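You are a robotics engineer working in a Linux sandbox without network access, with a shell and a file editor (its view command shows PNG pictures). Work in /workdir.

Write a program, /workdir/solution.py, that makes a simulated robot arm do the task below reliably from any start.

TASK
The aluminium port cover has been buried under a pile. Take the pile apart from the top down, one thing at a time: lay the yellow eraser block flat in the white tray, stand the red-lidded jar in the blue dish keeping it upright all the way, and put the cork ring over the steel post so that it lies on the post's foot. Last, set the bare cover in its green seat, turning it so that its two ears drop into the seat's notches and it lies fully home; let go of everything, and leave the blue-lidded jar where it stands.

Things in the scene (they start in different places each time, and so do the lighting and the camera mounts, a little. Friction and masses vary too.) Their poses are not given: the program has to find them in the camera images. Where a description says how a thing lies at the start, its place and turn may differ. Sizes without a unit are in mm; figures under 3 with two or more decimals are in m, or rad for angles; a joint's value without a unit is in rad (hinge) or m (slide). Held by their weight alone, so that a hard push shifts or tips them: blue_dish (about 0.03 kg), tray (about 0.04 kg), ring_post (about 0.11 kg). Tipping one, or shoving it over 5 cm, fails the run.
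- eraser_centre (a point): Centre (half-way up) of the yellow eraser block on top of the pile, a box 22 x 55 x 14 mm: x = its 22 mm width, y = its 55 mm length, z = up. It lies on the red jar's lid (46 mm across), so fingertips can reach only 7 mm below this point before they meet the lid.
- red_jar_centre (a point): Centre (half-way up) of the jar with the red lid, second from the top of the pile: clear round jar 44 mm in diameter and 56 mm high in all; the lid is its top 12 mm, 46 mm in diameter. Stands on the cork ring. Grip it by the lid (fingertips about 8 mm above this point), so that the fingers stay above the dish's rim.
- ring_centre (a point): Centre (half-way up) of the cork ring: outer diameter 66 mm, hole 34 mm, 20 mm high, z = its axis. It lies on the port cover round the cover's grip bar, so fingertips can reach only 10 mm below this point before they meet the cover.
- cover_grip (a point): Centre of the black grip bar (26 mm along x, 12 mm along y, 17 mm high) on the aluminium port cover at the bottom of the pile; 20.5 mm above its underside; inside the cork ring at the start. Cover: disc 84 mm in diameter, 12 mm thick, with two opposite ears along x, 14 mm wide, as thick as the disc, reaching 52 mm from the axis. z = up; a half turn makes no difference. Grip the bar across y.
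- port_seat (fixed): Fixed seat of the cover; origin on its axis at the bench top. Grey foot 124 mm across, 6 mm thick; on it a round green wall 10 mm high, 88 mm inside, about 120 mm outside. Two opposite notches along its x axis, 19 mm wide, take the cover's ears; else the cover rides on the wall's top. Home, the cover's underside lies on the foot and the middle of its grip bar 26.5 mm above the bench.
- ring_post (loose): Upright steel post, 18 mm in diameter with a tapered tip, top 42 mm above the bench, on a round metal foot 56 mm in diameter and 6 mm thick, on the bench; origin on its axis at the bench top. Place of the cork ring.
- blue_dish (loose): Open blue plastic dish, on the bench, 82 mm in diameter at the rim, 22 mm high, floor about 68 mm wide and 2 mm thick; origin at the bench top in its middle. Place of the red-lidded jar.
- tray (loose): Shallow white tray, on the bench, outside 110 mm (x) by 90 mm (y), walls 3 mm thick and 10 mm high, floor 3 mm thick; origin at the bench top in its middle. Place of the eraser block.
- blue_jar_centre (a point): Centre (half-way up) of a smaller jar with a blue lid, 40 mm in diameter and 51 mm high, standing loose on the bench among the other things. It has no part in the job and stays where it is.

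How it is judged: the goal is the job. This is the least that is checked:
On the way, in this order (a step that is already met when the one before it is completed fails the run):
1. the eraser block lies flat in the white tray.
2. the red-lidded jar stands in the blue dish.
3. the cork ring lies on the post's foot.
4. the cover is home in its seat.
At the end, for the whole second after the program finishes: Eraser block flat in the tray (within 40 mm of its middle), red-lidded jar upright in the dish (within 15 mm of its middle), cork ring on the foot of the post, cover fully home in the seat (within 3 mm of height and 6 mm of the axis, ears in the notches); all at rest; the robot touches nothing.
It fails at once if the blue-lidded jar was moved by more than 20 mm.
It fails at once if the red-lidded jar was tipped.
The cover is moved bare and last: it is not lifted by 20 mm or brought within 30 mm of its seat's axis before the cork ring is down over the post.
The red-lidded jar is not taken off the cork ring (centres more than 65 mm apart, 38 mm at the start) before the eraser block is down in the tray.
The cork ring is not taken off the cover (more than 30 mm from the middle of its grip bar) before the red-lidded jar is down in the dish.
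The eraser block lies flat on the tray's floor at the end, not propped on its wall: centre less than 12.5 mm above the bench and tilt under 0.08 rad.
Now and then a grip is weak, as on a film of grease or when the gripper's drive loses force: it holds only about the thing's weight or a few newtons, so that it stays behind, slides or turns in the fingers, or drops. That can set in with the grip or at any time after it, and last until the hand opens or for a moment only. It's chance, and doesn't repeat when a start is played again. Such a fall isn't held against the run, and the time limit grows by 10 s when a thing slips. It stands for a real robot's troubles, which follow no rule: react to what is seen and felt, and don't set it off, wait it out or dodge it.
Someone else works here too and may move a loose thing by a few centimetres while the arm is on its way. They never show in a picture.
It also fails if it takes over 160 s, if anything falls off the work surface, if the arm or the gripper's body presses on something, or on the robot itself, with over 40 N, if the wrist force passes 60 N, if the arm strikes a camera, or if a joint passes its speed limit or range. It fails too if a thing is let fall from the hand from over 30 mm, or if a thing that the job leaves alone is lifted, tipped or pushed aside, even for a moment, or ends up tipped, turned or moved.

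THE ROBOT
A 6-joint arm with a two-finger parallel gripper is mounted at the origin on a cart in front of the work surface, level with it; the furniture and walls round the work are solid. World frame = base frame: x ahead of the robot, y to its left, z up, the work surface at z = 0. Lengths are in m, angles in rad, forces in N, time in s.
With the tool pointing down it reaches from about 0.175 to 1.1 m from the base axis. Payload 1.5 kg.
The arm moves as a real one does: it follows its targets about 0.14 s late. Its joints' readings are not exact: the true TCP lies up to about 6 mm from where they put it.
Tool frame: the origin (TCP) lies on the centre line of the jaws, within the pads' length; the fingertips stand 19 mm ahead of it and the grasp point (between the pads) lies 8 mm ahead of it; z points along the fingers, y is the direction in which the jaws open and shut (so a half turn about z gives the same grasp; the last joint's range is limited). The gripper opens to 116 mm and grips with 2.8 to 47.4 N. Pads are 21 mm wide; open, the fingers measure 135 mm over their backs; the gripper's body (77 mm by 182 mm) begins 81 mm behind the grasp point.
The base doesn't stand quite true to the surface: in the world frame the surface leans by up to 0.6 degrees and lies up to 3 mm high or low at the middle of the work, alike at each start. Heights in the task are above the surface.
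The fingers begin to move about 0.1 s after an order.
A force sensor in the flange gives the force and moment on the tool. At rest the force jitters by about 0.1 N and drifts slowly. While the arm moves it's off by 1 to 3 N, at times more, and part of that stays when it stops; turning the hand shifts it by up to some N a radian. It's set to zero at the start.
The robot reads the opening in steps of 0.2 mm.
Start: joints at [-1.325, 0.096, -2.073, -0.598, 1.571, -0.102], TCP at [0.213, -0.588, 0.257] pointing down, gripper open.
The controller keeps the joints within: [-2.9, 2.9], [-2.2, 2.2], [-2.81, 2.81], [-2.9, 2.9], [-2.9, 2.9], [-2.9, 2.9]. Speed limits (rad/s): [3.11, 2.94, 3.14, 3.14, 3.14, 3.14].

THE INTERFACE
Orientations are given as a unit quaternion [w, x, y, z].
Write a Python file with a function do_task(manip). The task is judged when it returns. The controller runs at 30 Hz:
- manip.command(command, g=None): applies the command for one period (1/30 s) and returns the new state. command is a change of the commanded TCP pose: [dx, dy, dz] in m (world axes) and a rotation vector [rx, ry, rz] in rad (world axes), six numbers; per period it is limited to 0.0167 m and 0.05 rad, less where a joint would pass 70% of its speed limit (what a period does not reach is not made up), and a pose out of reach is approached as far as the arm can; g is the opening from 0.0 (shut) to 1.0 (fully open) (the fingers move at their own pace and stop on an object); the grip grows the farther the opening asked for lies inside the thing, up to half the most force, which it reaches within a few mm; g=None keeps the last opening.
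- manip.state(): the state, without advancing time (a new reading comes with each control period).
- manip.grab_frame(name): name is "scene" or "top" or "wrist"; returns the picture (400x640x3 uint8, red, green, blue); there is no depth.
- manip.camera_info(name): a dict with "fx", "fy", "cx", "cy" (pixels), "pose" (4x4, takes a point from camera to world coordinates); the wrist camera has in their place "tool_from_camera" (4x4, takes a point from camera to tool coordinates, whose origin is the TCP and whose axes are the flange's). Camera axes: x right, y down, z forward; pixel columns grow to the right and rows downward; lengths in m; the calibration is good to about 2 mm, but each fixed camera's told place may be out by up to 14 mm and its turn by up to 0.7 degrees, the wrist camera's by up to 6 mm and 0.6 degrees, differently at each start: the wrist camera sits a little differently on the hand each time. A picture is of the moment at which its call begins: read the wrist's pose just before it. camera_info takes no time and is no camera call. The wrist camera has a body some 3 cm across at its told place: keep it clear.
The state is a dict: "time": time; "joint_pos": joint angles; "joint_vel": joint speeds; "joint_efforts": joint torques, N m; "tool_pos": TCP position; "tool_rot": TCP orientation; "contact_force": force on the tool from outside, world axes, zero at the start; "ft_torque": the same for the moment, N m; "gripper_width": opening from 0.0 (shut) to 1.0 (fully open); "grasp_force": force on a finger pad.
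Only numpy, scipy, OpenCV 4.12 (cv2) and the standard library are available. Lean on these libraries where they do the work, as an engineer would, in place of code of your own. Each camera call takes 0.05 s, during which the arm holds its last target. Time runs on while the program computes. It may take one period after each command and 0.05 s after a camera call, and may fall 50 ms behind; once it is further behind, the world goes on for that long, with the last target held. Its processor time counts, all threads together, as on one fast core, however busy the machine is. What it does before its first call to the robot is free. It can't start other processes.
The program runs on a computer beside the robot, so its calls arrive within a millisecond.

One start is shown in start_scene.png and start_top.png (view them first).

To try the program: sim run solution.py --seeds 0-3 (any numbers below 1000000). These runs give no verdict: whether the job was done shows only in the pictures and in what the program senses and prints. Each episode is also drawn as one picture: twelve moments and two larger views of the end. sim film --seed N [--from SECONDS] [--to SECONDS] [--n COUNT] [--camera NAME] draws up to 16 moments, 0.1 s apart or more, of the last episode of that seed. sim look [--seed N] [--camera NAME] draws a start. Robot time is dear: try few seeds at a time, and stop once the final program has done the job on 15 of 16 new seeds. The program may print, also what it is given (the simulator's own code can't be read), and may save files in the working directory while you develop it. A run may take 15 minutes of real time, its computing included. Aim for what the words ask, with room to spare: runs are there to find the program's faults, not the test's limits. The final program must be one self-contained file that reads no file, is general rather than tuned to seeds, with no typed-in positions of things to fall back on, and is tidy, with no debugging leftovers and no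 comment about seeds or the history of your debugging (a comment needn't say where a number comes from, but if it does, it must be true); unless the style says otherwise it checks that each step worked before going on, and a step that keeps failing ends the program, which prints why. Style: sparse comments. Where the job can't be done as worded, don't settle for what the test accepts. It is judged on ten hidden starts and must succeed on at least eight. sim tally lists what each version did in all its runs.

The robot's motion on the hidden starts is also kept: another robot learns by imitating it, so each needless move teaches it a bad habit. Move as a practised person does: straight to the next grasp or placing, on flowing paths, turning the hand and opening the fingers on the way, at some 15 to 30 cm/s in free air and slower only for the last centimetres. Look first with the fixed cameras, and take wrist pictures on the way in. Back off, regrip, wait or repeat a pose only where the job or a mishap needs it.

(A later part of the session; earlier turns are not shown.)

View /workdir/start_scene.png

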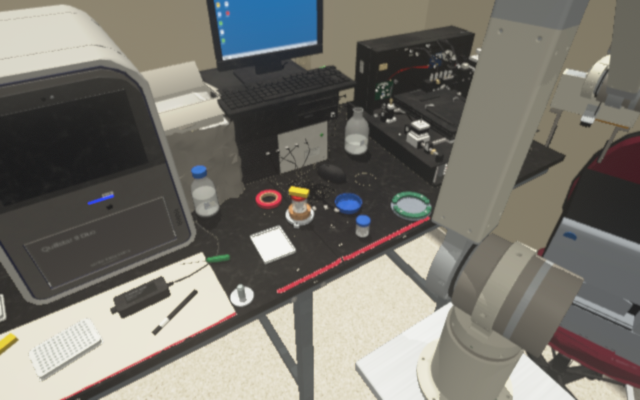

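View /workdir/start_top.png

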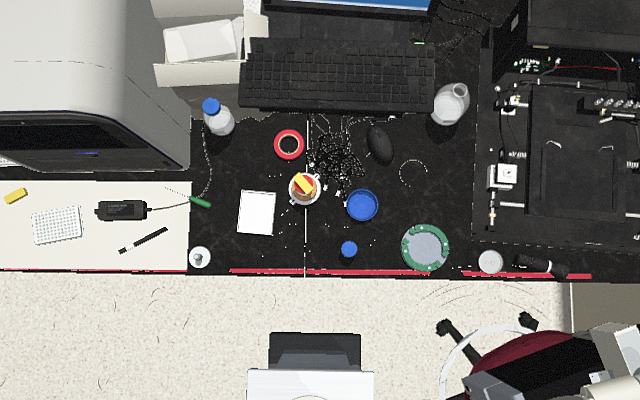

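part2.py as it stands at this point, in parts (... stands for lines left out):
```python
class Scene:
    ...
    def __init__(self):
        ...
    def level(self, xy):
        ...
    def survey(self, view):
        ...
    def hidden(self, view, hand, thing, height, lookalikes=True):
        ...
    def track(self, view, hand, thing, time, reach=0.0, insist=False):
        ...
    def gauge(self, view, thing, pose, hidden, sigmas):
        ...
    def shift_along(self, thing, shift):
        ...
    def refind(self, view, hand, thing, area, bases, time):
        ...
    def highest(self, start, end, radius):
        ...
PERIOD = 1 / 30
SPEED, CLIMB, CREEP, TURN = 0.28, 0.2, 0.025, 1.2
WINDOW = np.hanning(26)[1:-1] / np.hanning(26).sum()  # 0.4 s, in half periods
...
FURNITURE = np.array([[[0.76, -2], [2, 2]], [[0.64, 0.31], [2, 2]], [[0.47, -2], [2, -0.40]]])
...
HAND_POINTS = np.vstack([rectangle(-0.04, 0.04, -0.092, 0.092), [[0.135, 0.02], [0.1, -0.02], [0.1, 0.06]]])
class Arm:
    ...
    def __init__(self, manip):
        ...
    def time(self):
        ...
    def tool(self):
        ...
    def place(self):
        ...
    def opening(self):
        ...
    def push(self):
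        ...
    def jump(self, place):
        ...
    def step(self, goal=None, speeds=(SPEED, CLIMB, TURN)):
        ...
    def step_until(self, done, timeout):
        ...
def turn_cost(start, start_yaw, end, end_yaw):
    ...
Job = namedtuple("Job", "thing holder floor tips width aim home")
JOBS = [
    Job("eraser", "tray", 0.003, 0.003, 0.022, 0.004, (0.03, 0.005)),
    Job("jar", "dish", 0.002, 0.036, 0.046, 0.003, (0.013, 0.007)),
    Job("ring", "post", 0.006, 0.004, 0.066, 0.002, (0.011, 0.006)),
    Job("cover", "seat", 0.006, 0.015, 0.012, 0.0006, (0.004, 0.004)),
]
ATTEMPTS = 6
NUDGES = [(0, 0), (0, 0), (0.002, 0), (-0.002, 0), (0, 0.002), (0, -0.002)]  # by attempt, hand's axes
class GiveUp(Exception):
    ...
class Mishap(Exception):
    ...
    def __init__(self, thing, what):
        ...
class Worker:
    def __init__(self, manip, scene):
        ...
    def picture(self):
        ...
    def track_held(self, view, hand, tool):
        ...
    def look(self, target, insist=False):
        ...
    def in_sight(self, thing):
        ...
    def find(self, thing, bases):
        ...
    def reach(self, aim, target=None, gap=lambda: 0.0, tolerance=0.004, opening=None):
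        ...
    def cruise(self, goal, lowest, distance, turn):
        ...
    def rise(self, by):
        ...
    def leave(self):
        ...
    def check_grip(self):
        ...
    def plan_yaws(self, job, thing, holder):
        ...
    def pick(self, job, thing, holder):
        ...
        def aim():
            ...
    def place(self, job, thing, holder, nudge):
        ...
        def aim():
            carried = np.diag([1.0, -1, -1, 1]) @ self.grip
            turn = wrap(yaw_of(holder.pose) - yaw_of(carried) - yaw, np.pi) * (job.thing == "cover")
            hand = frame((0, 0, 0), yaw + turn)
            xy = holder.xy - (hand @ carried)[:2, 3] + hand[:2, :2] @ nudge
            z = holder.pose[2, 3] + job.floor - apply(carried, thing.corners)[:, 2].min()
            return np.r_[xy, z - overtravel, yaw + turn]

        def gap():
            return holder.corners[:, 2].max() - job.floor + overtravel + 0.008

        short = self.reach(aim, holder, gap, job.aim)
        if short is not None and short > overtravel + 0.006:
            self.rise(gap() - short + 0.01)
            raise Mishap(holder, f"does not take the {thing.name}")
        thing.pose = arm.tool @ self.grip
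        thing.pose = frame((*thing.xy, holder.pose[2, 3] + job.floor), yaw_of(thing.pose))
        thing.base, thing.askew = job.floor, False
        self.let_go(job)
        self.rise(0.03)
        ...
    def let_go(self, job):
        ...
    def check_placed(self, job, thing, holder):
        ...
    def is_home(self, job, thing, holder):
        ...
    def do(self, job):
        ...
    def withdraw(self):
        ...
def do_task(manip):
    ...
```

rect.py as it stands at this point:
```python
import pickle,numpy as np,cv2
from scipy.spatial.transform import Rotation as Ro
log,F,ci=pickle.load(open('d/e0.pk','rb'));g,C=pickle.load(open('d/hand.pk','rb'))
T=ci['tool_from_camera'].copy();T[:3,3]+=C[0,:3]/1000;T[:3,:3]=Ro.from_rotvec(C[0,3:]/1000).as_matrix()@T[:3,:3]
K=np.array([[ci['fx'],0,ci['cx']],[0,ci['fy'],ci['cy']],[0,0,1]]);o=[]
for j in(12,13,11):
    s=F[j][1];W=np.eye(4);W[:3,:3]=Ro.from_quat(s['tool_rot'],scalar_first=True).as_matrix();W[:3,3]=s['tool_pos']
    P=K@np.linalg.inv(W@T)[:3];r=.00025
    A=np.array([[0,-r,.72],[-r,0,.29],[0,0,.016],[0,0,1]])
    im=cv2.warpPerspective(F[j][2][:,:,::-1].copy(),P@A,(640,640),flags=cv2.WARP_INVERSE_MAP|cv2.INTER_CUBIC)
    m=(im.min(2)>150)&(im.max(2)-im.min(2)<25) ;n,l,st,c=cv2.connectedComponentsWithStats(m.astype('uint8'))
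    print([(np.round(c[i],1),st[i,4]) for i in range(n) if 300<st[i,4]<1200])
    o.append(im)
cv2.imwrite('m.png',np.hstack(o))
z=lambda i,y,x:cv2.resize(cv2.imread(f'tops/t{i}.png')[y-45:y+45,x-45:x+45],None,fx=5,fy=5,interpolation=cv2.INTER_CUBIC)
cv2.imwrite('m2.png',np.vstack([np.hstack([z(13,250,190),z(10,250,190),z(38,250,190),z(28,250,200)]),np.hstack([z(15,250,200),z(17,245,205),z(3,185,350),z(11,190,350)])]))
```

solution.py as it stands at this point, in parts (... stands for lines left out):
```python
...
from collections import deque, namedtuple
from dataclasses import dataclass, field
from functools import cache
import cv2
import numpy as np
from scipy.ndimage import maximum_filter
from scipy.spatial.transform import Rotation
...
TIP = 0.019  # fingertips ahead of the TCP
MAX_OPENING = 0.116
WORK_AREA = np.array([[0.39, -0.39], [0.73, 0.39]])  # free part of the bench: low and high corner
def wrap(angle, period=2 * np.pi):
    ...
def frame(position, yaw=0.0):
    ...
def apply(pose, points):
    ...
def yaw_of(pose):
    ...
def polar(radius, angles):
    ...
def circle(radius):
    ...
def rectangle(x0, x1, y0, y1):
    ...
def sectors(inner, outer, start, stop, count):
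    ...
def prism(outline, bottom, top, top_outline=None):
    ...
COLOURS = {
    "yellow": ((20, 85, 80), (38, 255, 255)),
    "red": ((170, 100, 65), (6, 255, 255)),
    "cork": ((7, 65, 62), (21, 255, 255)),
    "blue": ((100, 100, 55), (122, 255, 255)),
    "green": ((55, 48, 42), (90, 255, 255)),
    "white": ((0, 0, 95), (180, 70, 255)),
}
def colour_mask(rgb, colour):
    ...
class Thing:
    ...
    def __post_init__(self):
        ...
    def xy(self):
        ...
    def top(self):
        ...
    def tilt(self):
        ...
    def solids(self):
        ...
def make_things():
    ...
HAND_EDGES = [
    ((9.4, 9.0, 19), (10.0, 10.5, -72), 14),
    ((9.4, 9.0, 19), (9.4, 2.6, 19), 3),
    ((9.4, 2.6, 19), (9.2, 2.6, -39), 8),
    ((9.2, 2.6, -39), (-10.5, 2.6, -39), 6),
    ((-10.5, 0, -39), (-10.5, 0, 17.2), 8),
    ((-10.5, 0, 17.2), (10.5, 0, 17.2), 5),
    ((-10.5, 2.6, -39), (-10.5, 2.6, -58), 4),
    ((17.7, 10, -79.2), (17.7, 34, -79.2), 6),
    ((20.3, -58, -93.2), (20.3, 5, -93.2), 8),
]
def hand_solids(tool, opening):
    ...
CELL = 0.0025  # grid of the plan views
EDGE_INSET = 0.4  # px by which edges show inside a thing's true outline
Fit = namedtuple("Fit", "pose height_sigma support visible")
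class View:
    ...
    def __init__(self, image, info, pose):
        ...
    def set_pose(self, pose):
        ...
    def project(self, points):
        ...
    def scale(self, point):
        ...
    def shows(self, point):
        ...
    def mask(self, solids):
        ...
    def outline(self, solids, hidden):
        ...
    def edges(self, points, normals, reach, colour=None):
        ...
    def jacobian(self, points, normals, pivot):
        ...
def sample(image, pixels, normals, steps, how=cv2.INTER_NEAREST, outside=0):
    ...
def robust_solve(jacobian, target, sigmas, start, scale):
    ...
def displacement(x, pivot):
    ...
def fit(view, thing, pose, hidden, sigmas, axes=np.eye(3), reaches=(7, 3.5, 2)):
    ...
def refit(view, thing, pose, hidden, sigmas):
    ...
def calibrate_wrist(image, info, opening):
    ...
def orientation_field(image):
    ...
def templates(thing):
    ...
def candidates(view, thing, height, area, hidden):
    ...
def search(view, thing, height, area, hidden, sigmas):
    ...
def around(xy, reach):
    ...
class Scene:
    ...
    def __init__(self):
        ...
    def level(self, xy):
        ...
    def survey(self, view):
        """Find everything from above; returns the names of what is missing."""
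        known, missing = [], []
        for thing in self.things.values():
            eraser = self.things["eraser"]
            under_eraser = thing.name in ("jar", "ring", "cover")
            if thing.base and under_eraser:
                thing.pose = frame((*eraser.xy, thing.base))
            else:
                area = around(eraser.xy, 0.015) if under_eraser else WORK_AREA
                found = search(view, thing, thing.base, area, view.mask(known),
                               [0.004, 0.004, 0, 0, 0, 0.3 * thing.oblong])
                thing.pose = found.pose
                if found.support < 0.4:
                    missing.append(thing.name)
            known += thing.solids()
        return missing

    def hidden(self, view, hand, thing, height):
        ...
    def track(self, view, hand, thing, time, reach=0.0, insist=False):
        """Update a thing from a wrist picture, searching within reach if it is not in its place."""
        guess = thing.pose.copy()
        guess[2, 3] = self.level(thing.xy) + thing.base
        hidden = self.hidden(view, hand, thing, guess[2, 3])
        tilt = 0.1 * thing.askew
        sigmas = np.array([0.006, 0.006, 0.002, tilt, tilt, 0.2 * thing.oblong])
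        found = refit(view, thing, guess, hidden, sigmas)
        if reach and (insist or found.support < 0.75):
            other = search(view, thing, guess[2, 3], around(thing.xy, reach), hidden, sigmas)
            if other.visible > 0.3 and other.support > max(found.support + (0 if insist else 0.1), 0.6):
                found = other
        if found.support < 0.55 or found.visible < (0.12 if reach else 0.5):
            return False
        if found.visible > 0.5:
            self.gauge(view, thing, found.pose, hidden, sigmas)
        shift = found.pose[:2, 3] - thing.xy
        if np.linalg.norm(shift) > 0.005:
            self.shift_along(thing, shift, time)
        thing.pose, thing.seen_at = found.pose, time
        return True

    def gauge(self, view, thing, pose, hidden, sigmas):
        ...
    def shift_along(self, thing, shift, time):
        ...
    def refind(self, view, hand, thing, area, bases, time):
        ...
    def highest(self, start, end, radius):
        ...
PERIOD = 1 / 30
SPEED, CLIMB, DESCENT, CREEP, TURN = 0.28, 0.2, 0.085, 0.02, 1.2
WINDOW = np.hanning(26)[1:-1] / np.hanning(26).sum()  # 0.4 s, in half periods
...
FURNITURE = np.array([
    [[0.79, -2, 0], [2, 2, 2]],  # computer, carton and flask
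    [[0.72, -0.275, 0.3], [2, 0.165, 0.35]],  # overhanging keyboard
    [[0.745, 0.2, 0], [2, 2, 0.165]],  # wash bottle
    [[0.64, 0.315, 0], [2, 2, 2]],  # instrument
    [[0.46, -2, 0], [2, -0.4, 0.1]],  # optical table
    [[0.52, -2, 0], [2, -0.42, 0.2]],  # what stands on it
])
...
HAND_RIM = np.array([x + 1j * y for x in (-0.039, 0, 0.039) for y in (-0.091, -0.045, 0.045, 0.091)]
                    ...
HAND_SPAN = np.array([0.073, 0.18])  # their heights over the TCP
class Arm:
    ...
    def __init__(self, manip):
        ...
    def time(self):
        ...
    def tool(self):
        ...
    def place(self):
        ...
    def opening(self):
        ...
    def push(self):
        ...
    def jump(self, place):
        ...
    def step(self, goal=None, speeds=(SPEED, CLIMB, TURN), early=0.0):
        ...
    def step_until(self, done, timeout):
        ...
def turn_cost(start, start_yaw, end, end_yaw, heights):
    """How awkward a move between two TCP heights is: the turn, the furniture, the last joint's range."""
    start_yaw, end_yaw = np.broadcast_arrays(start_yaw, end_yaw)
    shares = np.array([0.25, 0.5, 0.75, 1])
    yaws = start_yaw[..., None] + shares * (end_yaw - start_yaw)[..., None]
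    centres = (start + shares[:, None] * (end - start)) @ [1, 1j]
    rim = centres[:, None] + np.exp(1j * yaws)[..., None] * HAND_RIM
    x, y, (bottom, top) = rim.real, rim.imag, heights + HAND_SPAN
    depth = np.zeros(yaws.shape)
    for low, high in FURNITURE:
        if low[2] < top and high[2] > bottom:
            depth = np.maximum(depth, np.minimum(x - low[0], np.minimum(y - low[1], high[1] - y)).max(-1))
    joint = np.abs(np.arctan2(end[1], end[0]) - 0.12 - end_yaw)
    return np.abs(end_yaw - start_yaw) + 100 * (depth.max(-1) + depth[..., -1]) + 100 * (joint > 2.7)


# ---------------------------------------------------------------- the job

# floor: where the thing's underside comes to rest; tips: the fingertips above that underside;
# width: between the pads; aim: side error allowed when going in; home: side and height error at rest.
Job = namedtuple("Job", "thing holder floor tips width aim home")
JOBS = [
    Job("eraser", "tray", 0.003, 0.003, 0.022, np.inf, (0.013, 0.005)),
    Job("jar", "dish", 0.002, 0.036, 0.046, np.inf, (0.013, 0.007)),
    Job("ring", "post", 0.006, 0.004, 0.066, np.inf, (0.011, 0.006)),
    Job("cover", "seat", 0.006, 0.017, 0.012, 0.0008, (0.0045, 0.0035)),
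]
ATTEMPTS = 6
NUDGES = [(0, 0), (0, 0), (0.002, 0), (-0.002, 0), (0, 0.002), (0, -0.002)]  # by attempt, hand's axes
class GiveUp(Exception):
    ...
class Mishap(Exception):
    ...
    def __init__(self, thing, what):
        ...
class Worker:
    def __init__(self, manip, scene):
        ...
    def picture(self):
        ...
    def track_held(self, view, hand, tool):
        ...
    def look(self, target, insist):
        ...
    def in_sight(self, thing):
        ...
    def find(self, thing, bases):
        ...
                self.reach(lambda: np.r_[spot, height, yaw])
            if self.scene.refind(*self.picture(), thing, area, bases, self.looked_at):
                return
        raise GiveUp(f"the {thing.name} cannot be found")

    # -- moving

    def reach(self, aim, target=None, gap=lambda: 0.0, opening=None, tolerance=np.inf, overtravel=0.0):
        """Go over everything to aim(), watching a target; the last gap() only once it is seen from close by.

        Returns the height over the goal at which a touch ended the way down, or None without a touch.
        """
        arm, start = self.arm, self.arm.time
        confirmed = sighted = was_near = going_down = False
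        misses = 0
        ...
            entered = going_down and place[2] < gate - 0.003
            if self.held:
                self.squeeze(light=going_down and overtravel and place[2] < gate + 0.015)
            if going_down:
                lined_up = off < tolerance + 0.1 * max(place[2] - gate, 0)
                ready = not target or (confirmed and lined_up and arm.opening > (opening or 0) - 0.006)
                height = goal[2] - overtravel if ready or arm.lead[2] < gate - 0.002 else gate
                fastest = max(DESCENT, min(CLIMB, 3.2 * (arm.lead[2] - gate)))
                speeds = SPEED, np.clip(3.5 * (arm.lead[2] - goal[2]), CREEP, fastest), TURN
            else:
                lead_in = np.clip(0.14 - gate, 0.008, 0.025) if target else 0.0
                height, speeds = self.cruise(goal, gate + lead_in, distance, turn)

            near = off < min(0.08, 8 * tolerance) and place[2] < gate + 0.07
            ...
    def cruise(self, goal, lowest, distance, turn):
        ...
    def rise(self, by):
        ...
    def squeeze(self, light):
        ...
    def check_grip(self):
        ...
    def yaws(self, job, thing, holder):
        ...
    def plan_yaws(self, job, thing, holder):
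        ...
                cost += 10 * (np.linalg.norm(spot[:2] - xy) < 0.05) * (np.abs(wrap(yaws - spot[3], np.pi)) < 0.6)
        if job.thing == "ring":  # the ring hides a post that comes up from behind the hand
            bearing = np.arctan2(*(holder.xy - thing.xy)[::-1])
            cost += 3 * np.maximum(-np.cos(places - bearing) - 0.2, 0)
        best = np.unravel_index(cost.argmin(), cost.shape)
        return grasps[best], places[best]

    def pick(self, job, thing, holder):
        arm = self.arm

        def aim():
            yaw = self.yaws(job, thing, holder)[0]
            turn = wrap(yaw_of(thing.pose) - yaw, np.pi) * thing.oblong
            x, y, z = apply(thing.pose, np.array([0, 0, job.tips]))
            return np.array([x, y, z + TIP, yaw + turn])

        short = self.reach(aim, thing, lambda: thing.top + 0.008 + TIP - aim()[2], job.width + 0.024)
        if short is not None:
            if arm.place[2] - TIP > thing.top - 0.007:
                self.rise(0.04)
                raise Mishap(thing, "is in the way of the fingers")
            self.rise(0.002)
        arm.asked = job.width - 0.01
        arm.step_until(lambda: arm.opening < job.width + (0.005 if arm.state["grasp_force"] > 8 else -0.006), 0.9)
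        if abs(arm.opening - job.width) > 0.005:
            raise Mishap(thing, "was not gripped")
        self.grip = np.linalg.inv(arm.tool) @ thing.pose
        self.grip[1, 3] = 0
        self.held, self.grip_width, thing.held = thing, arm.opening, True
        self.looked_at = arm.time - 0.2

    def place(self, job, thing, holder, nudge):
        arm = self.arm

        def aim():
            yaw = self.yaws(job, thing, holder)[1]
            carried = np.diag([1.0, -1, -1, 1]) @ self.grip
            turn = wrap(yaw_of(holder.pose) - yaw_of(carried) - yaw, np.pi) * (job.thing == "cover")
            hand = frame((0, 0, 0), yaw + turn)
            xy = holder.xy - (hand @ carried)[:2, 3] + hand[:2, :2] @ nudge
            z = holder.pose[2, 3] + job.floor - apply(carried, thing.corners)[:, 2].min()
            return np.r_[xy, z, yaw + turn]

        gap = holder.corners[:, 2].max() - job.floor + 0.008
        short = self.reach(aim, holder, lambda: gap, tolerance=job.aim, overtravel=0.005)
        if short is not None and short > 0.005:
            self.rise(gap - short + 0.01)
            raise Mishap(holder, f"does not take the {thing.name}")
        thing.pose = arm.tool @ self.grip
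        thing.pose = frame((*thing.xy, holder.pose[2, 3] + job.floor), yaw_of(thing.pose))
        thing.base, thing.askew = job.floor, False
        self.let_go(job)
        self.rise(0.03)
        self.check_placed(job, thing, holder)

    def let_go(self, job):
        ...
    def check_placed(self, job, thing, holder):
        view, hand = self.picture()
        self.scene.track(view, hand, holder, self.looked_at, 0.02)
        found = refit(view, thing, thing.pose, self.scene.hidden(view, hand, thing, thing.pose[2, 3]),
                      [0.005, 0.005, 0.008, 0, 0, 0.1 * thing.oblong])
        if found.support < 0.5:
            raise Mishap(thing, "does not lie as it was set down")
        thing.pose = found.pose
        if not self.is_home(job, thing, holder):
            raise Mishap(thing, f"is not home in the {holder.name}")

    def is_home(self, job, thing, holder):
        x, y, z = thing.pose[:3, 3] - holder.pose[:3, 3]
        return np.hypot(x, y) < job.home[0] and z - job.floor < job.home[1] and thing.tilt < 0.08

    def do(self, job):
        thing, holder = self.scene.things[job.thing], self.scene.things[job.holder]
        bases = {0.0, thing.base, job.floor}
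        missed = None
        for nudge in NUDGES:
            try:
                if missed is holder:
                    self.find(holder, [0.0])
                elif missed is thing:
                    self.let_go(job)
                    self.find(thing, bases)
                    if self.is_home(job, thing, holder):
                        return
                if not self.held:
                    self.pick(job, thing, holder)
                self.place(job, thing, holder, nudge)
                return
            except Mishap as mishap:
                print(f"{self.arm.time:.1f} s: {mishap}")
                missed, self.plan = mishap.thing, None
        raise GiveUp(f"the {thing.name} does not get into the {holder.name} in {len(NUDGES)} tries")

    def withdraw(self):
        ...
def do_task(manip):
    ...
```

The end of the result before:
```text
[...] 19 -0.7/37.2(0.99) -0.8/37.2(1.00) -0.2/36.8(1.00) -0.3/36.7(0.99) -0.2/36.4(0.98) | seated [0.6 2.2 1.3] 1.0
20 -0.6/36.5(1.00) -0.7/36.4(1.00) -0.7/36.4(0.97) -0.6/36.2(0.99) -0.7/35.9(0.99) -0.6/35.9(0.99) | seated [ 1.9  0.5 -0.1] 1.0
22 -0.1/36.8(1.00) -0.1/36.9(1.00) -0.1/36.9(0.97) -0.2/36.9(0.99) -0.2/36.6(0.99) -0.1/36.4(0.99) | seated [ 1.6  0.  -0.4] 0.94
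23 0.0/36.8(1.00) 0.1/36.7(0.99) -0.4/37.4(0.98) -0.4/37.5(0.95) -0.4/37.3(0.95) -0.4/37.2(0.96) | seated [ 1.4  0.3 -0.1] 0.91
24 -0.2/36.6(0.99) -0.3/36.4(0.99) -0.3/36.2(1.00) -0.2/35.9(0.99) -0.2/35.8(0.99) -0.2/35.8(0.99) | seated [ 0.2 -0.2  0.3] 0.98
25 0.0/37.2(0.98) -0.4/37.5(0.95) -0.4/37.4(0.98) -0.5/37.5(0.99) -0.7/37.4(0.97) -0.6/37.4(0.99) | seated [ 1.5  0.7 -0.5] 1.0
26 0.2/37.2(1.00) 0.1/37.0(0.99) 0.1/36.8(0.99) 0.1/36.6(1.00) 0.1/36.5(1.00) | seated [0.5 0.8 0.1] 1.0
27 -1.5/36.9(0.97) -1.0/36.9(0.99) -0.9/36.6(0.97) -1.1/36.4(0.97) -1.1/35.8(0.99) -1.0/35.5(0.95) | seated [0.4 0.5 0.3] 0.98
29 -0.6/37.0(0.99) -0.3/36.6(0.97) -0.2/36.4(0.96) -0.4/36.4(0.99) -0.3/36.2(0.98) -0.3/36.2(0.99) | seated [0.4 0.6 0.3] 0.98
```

```bash
cd /workdir; python3 - <<'E'
exec(open('ed.py').read())
rep('''            if other.visible > 0.3 and other.support > max(found.support + (0 if insist else 0.1), 0.6):
''','''            moved = np.linalg.norm(other.pose[:2, 3] - found.pose[:2, 3]) > 0.015
            if other.visible > 0.3 and other.support > max(found.support + 0.3 * moved, 0.6):
''')
rep("if short is not None and short > 0.005:","if short is not None and short > job.home[1]:")
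rep("(0.0045, 0.0035)","(0.0045, 0.004)");rep("(0.013, 0.005)","(0.035, 0.005)")
rep("self.scene.track(view, hand, holder, self.looked_at, 0.02)",'self.scene.track(view, hand, holder, self.looked_at, 0.06 * (holder.name in ("tray", "dish")))')
rep('''        x, y, z = thing.pose[:3, 3] - holder.pose[:3, 3]
''','''        inside = apply(np.linalg.inv(holder.pose) @ thing.pose, thing.corners)[:, :2]
        if holder.name == "tray" and (np.abs(inside) > [0.051, 0.041]).any():
            return False
        x, y, z = thing.pose[:3, 3] - holder.pose[:3, 3]
''')
rep("def pick(self, job, thing, holder):\n        arm = self.arm\n","def pick(self, job, thing, holder, fallen):\n        \"\"\"Grip the thing; one that has fallen among the others is approached narrow and slow.\"\"\"\n        arm = self.arm\n")
rep('''        short = self.reach(aim, thing, lambda: thing.top + 0.008 + TIP - aim()[2], job.width + 0.024)
''','''        def gap():
            top = self.scene.highest(thing.xy, thing.xy, job.width / 2 + 0.02) if fallen else thing.top
            return top + 0.008 + TIP - aim()[2]

        short = self.reach(aim, thing, gap, opening=job.width + (0.014 if fallen else 0.024),
                           tolerance=0.002 if fallen else np.inf, descent=0.03 if fallen else DESCENT)
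''')
rep("tolerance=np.inf, overtravel=0.0):","tolerance=np.inf,\n              descent=DESCENT, overtravel=0.0):")
rep("fastest = max(DESCENT,","fastest = max(descent,")
rep("bases = {0.0, thing.base, job.floor}\n","bases, piled_at = {0.0, thing.base, job.floor}, thing.xy.copy()\n")
rep("self.pick(job, thing, holder)","self.pick(job, thing, holder, missed is thing and np.linalg.norm(thing.xy - piled_at) > 0.02)")
rep("if found.support < 0.4:\n                    missing","if found.support < 0.3:\n                    missing")
save()
E
(for s in $(seq 100 219); do p=$(sim look --seed $s --camera top | sed 's/picture: //'); mv $p tops/t$s.png; done)
cat > t4.py <<'E'
import pickle,glob,time
from solution import *
D=pickle.load(open('d/s0.pk','rb'));ref,ti=D['top'];sift=cv2.SIFT_create(1500);k0,d0=sift.detectAndCompute(ref,None);rng=np.random.default_rng(0);sc=Scene();O=[];XY={n:[] for n in sc.things}
for i in list(range(40))+list(range(100,220)):
    im=cv2.imread(f'tops/t{i}.png')[:,:,::-1].copy();k,d=sift.detectAndCompute(im,None);m=[a for a,b in cv2.BFMatcher().knnMatch(d,d0,2) if a.distance<.7*b.distance]
    A,_=cv2.estimateAffine2D(np.float32([k[a.queryIdx].pt for a in m]),np.float32([k0[a.trainIdx].pt for a in m]));R=[]
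    for off in([0,0],[0,.025],[0,-.025],[.02,0],[-.025,0]):
        v=View(im,ti,frame((off[0]-.006,off[1],0))@ti['pose']);v.matrix=np.linalg.inv(np.vstack([A,[0,0,1]]))@v.matrix;t=time.process_time();miss=sc.survey(v);dt=time.process_time()-t
        R.append([t.xy-off for t in sc.things.values()])
        if miss:print(i,off,miss)
        if off==[0,0]:
            b=im[:,:,::-1].copy()
            for t in sc.things.values():
                XY[t.name].append(t.xy.copy())
                if t.name in('post','tray','seat','cover','dish','blue jar'):
                    for p in v.project(v.outline([apply(t.pose,p) for p in t.shown],np.zeros((400,640),'u1'))[0]):cv2.circle(b,tuple(map(int,np.rint(p))),1,(0,0,255) if t.name=='post' else (255,0,255),-1)
            c=v.project(np.array([.56,0,0])).astype(int);O.append(b[c[1]-70:c[1]+75,c[0]-160:c[0]+160])
    R=np.array(R);e=np.linalg.norm(R-R[0],axis=2)
    if e.max()>.012:print(i,'unstable',[(n,e[:,j].round(3)) for j,n in enumerate(sc.things) if e[:,j].max()>.012])
print(dt)
for n,x in XY.items():print(n,np.min(x,0).round(3),np.max(x,0).round(3))
for k in(0,1):cv2.imwrite(f'm{k}.png',np.vstack([np.hstack(O[i:i+6]) for i in range(40+60*k,100+60*k,6)]))
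E
python3 t4.py
```

View /workdir/m0.png

View /workdir/m1.png

```text
0.3412645610000027
eraser [ 0.446 -0.312] [0.676 0.323]
jar [ 0.446 -0.312] [0.676 0.323]
ring [ 0.446 -0.312] [0.676 0.323]
cover [ 0.445 -0.311] [0.675 0.323]
tray [ 0.441 -0.346] [0.675 0.302]
dish [ 0.436 -0.335] [0.693 0.333]
post [ 0.42  -0.358] [0.682 0.355]
seat [ 0.443 -0.328] [0.654 0.303]
blue jar [ 0.422 -0.32 ] [0.66  0.331]
```

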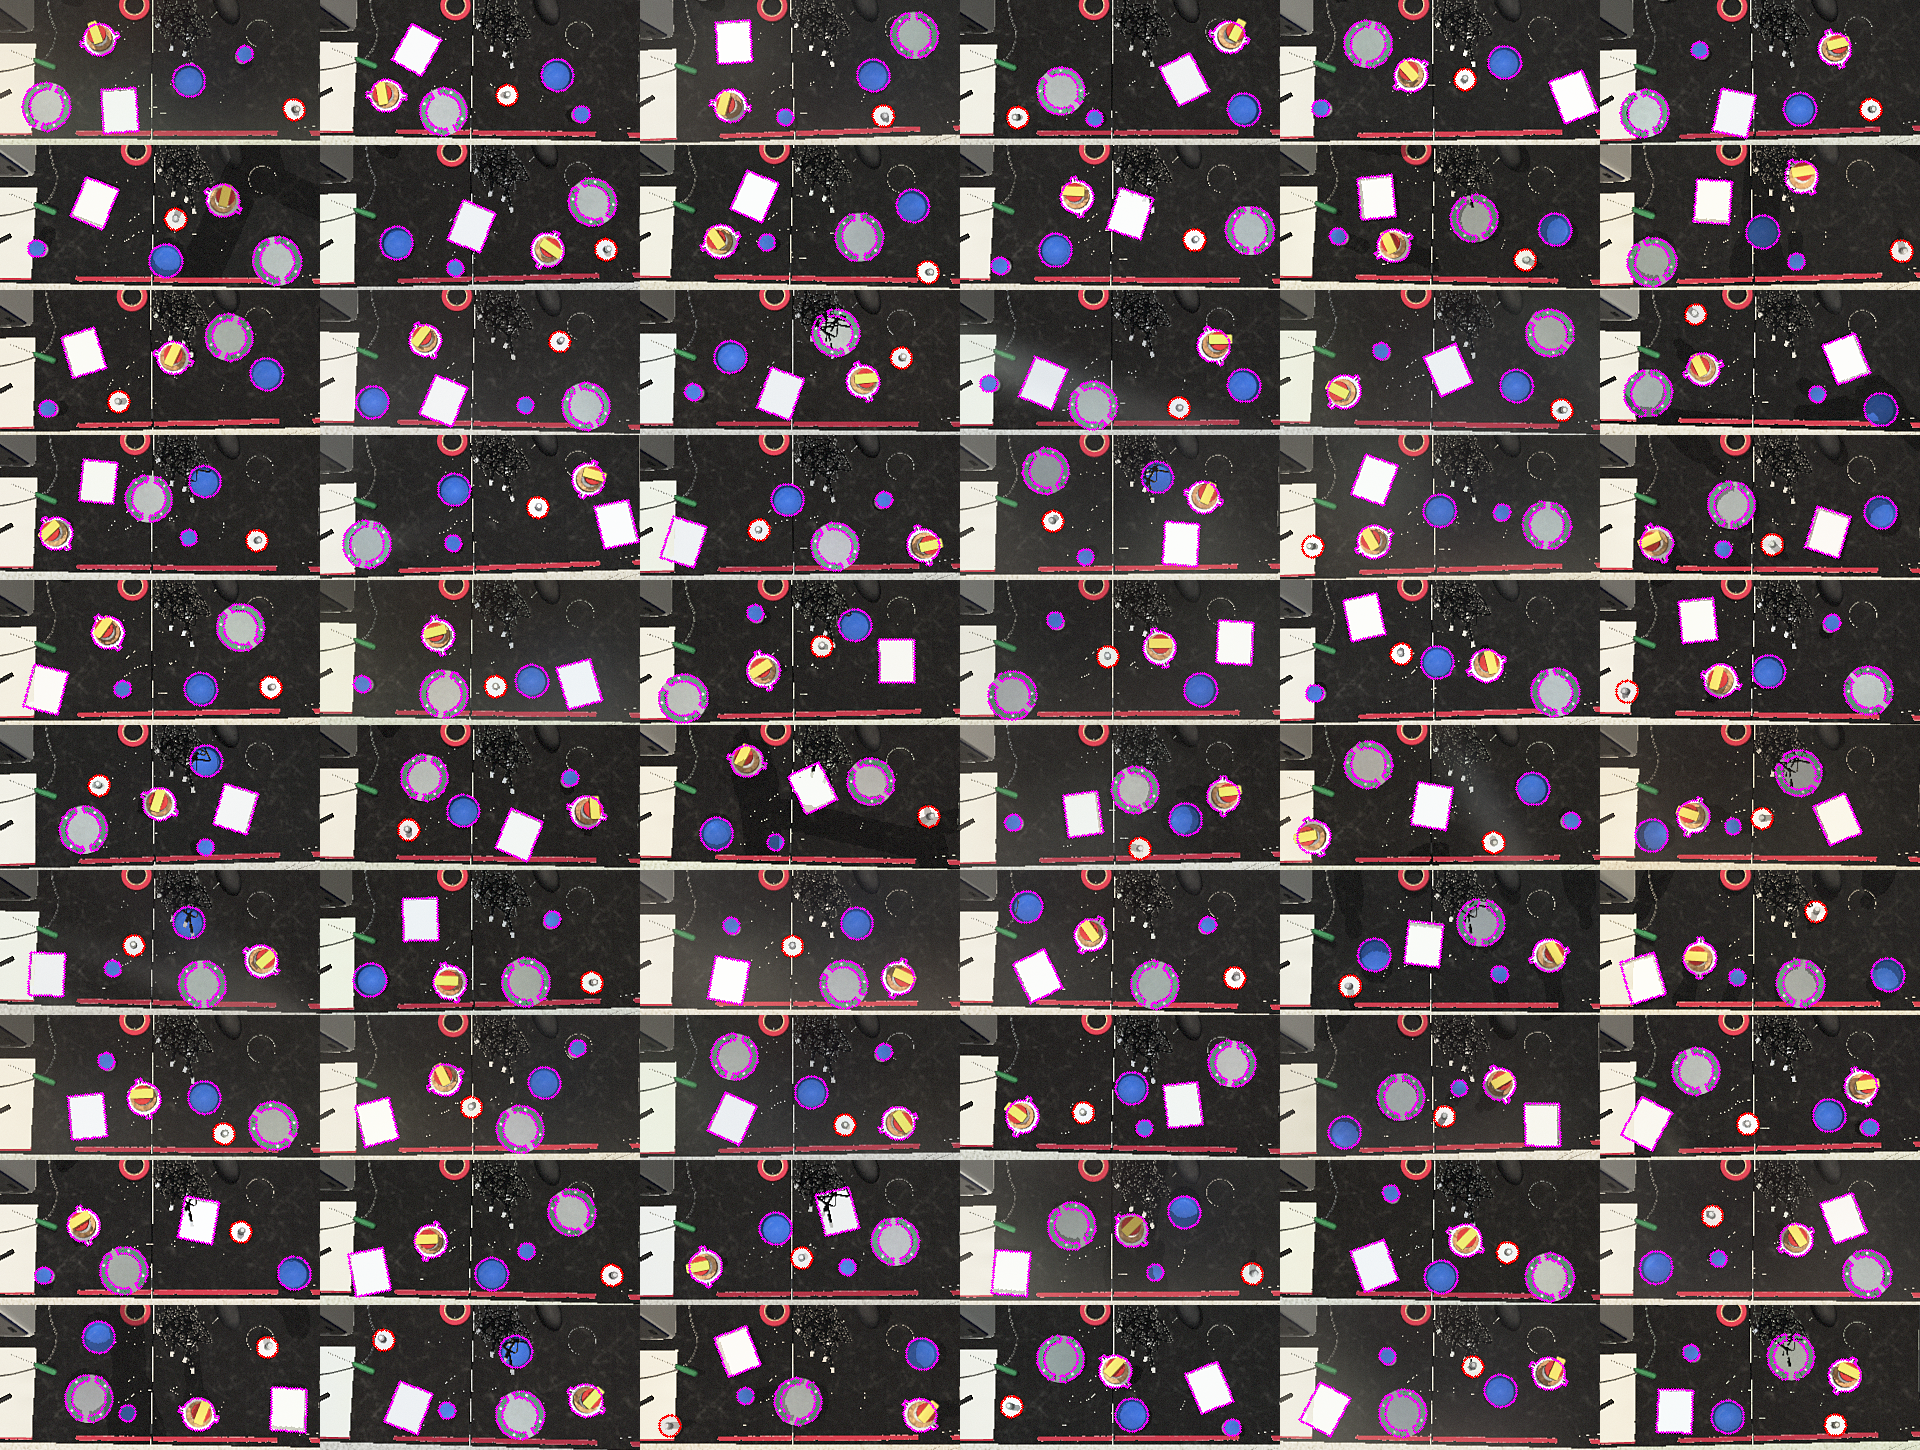

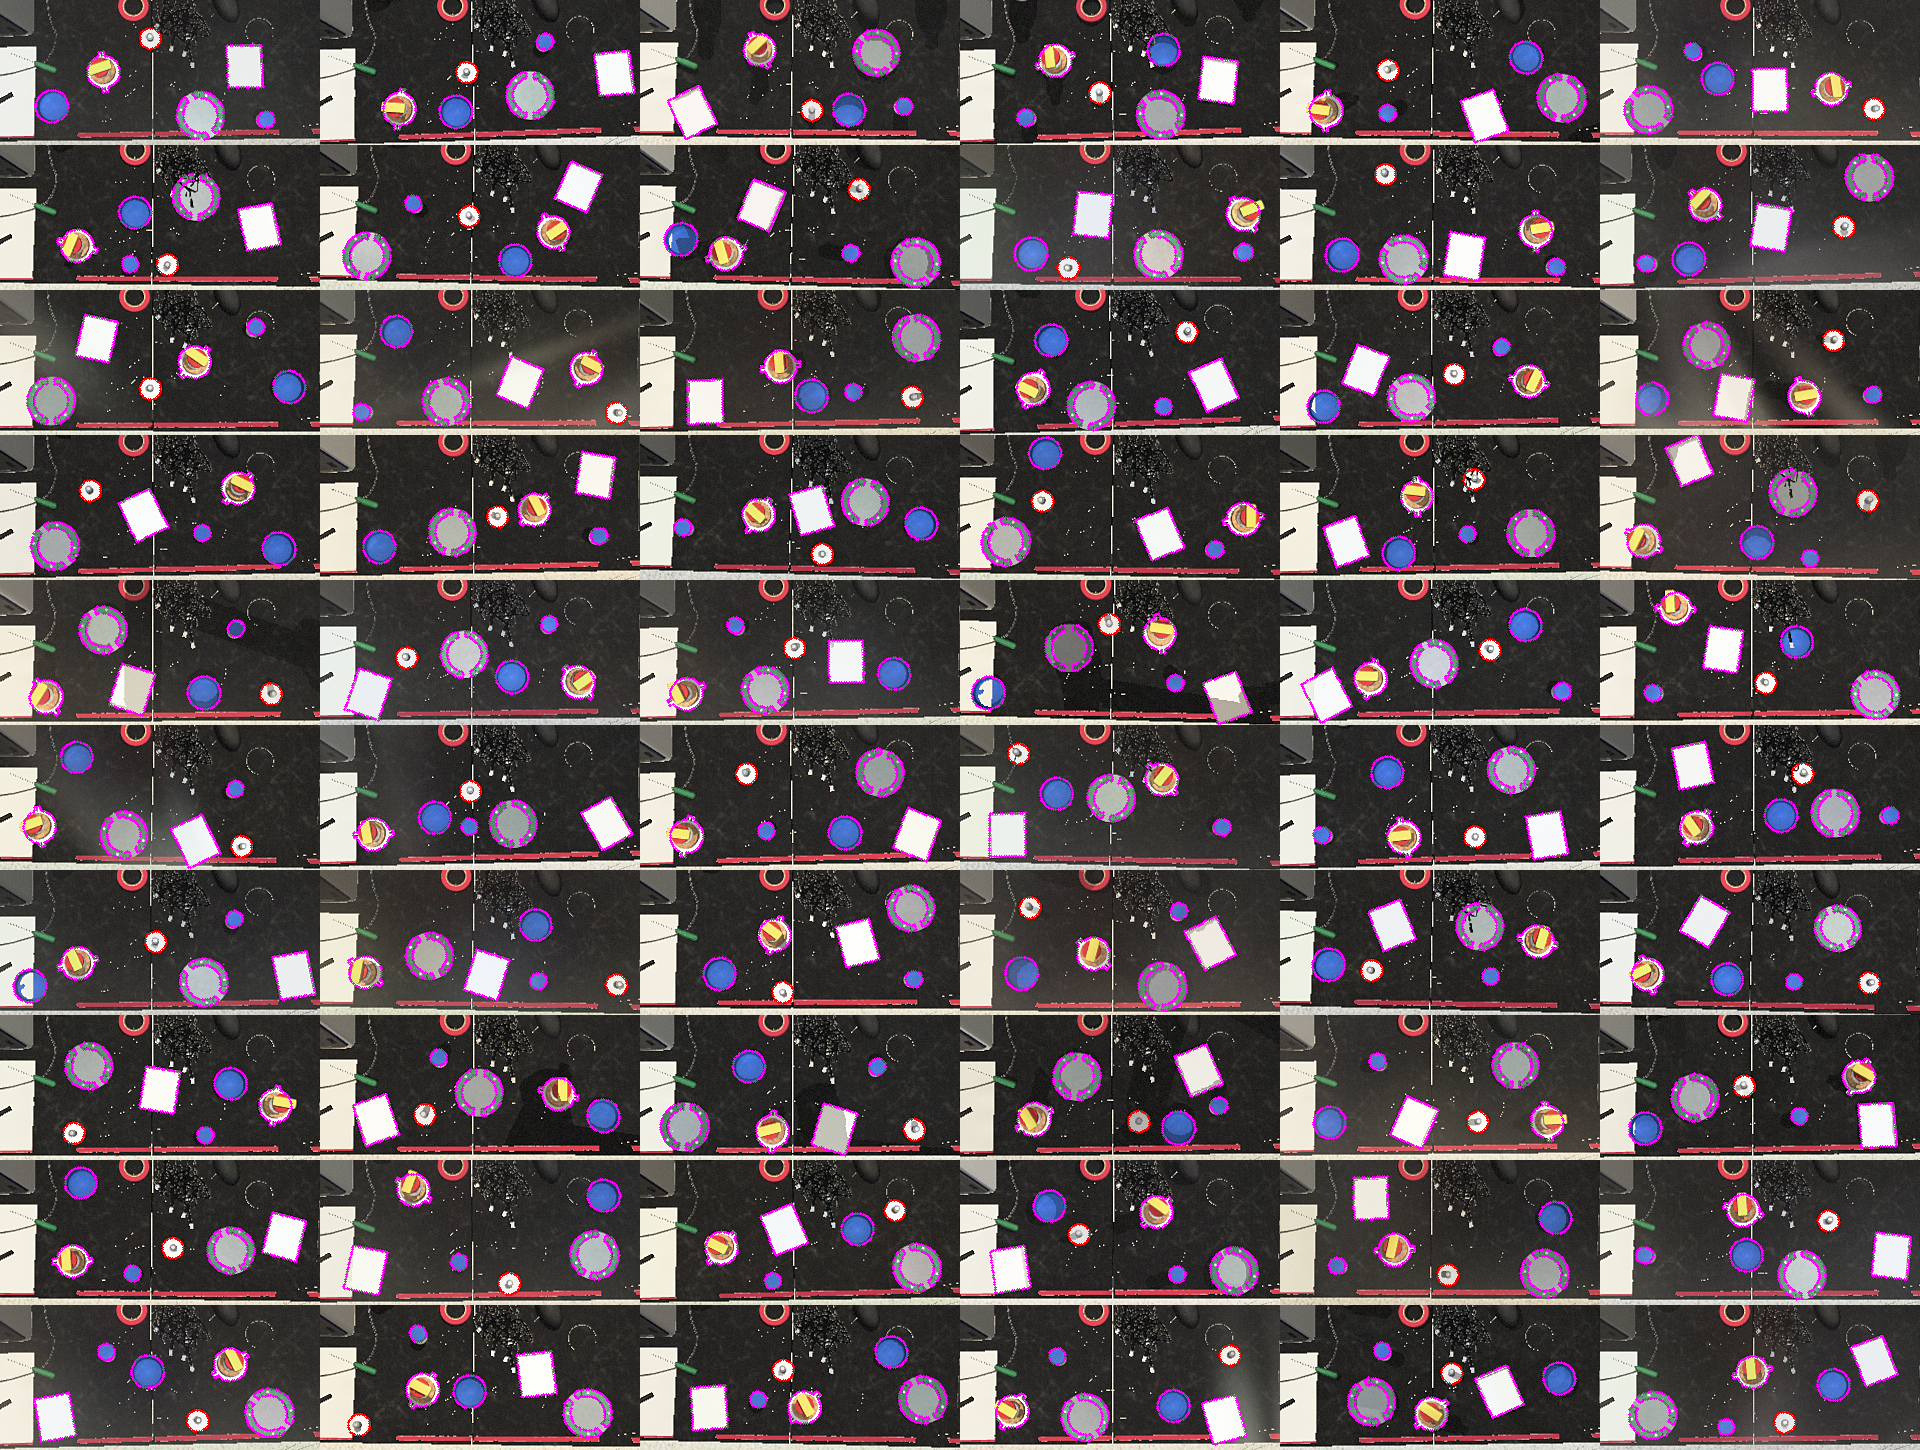

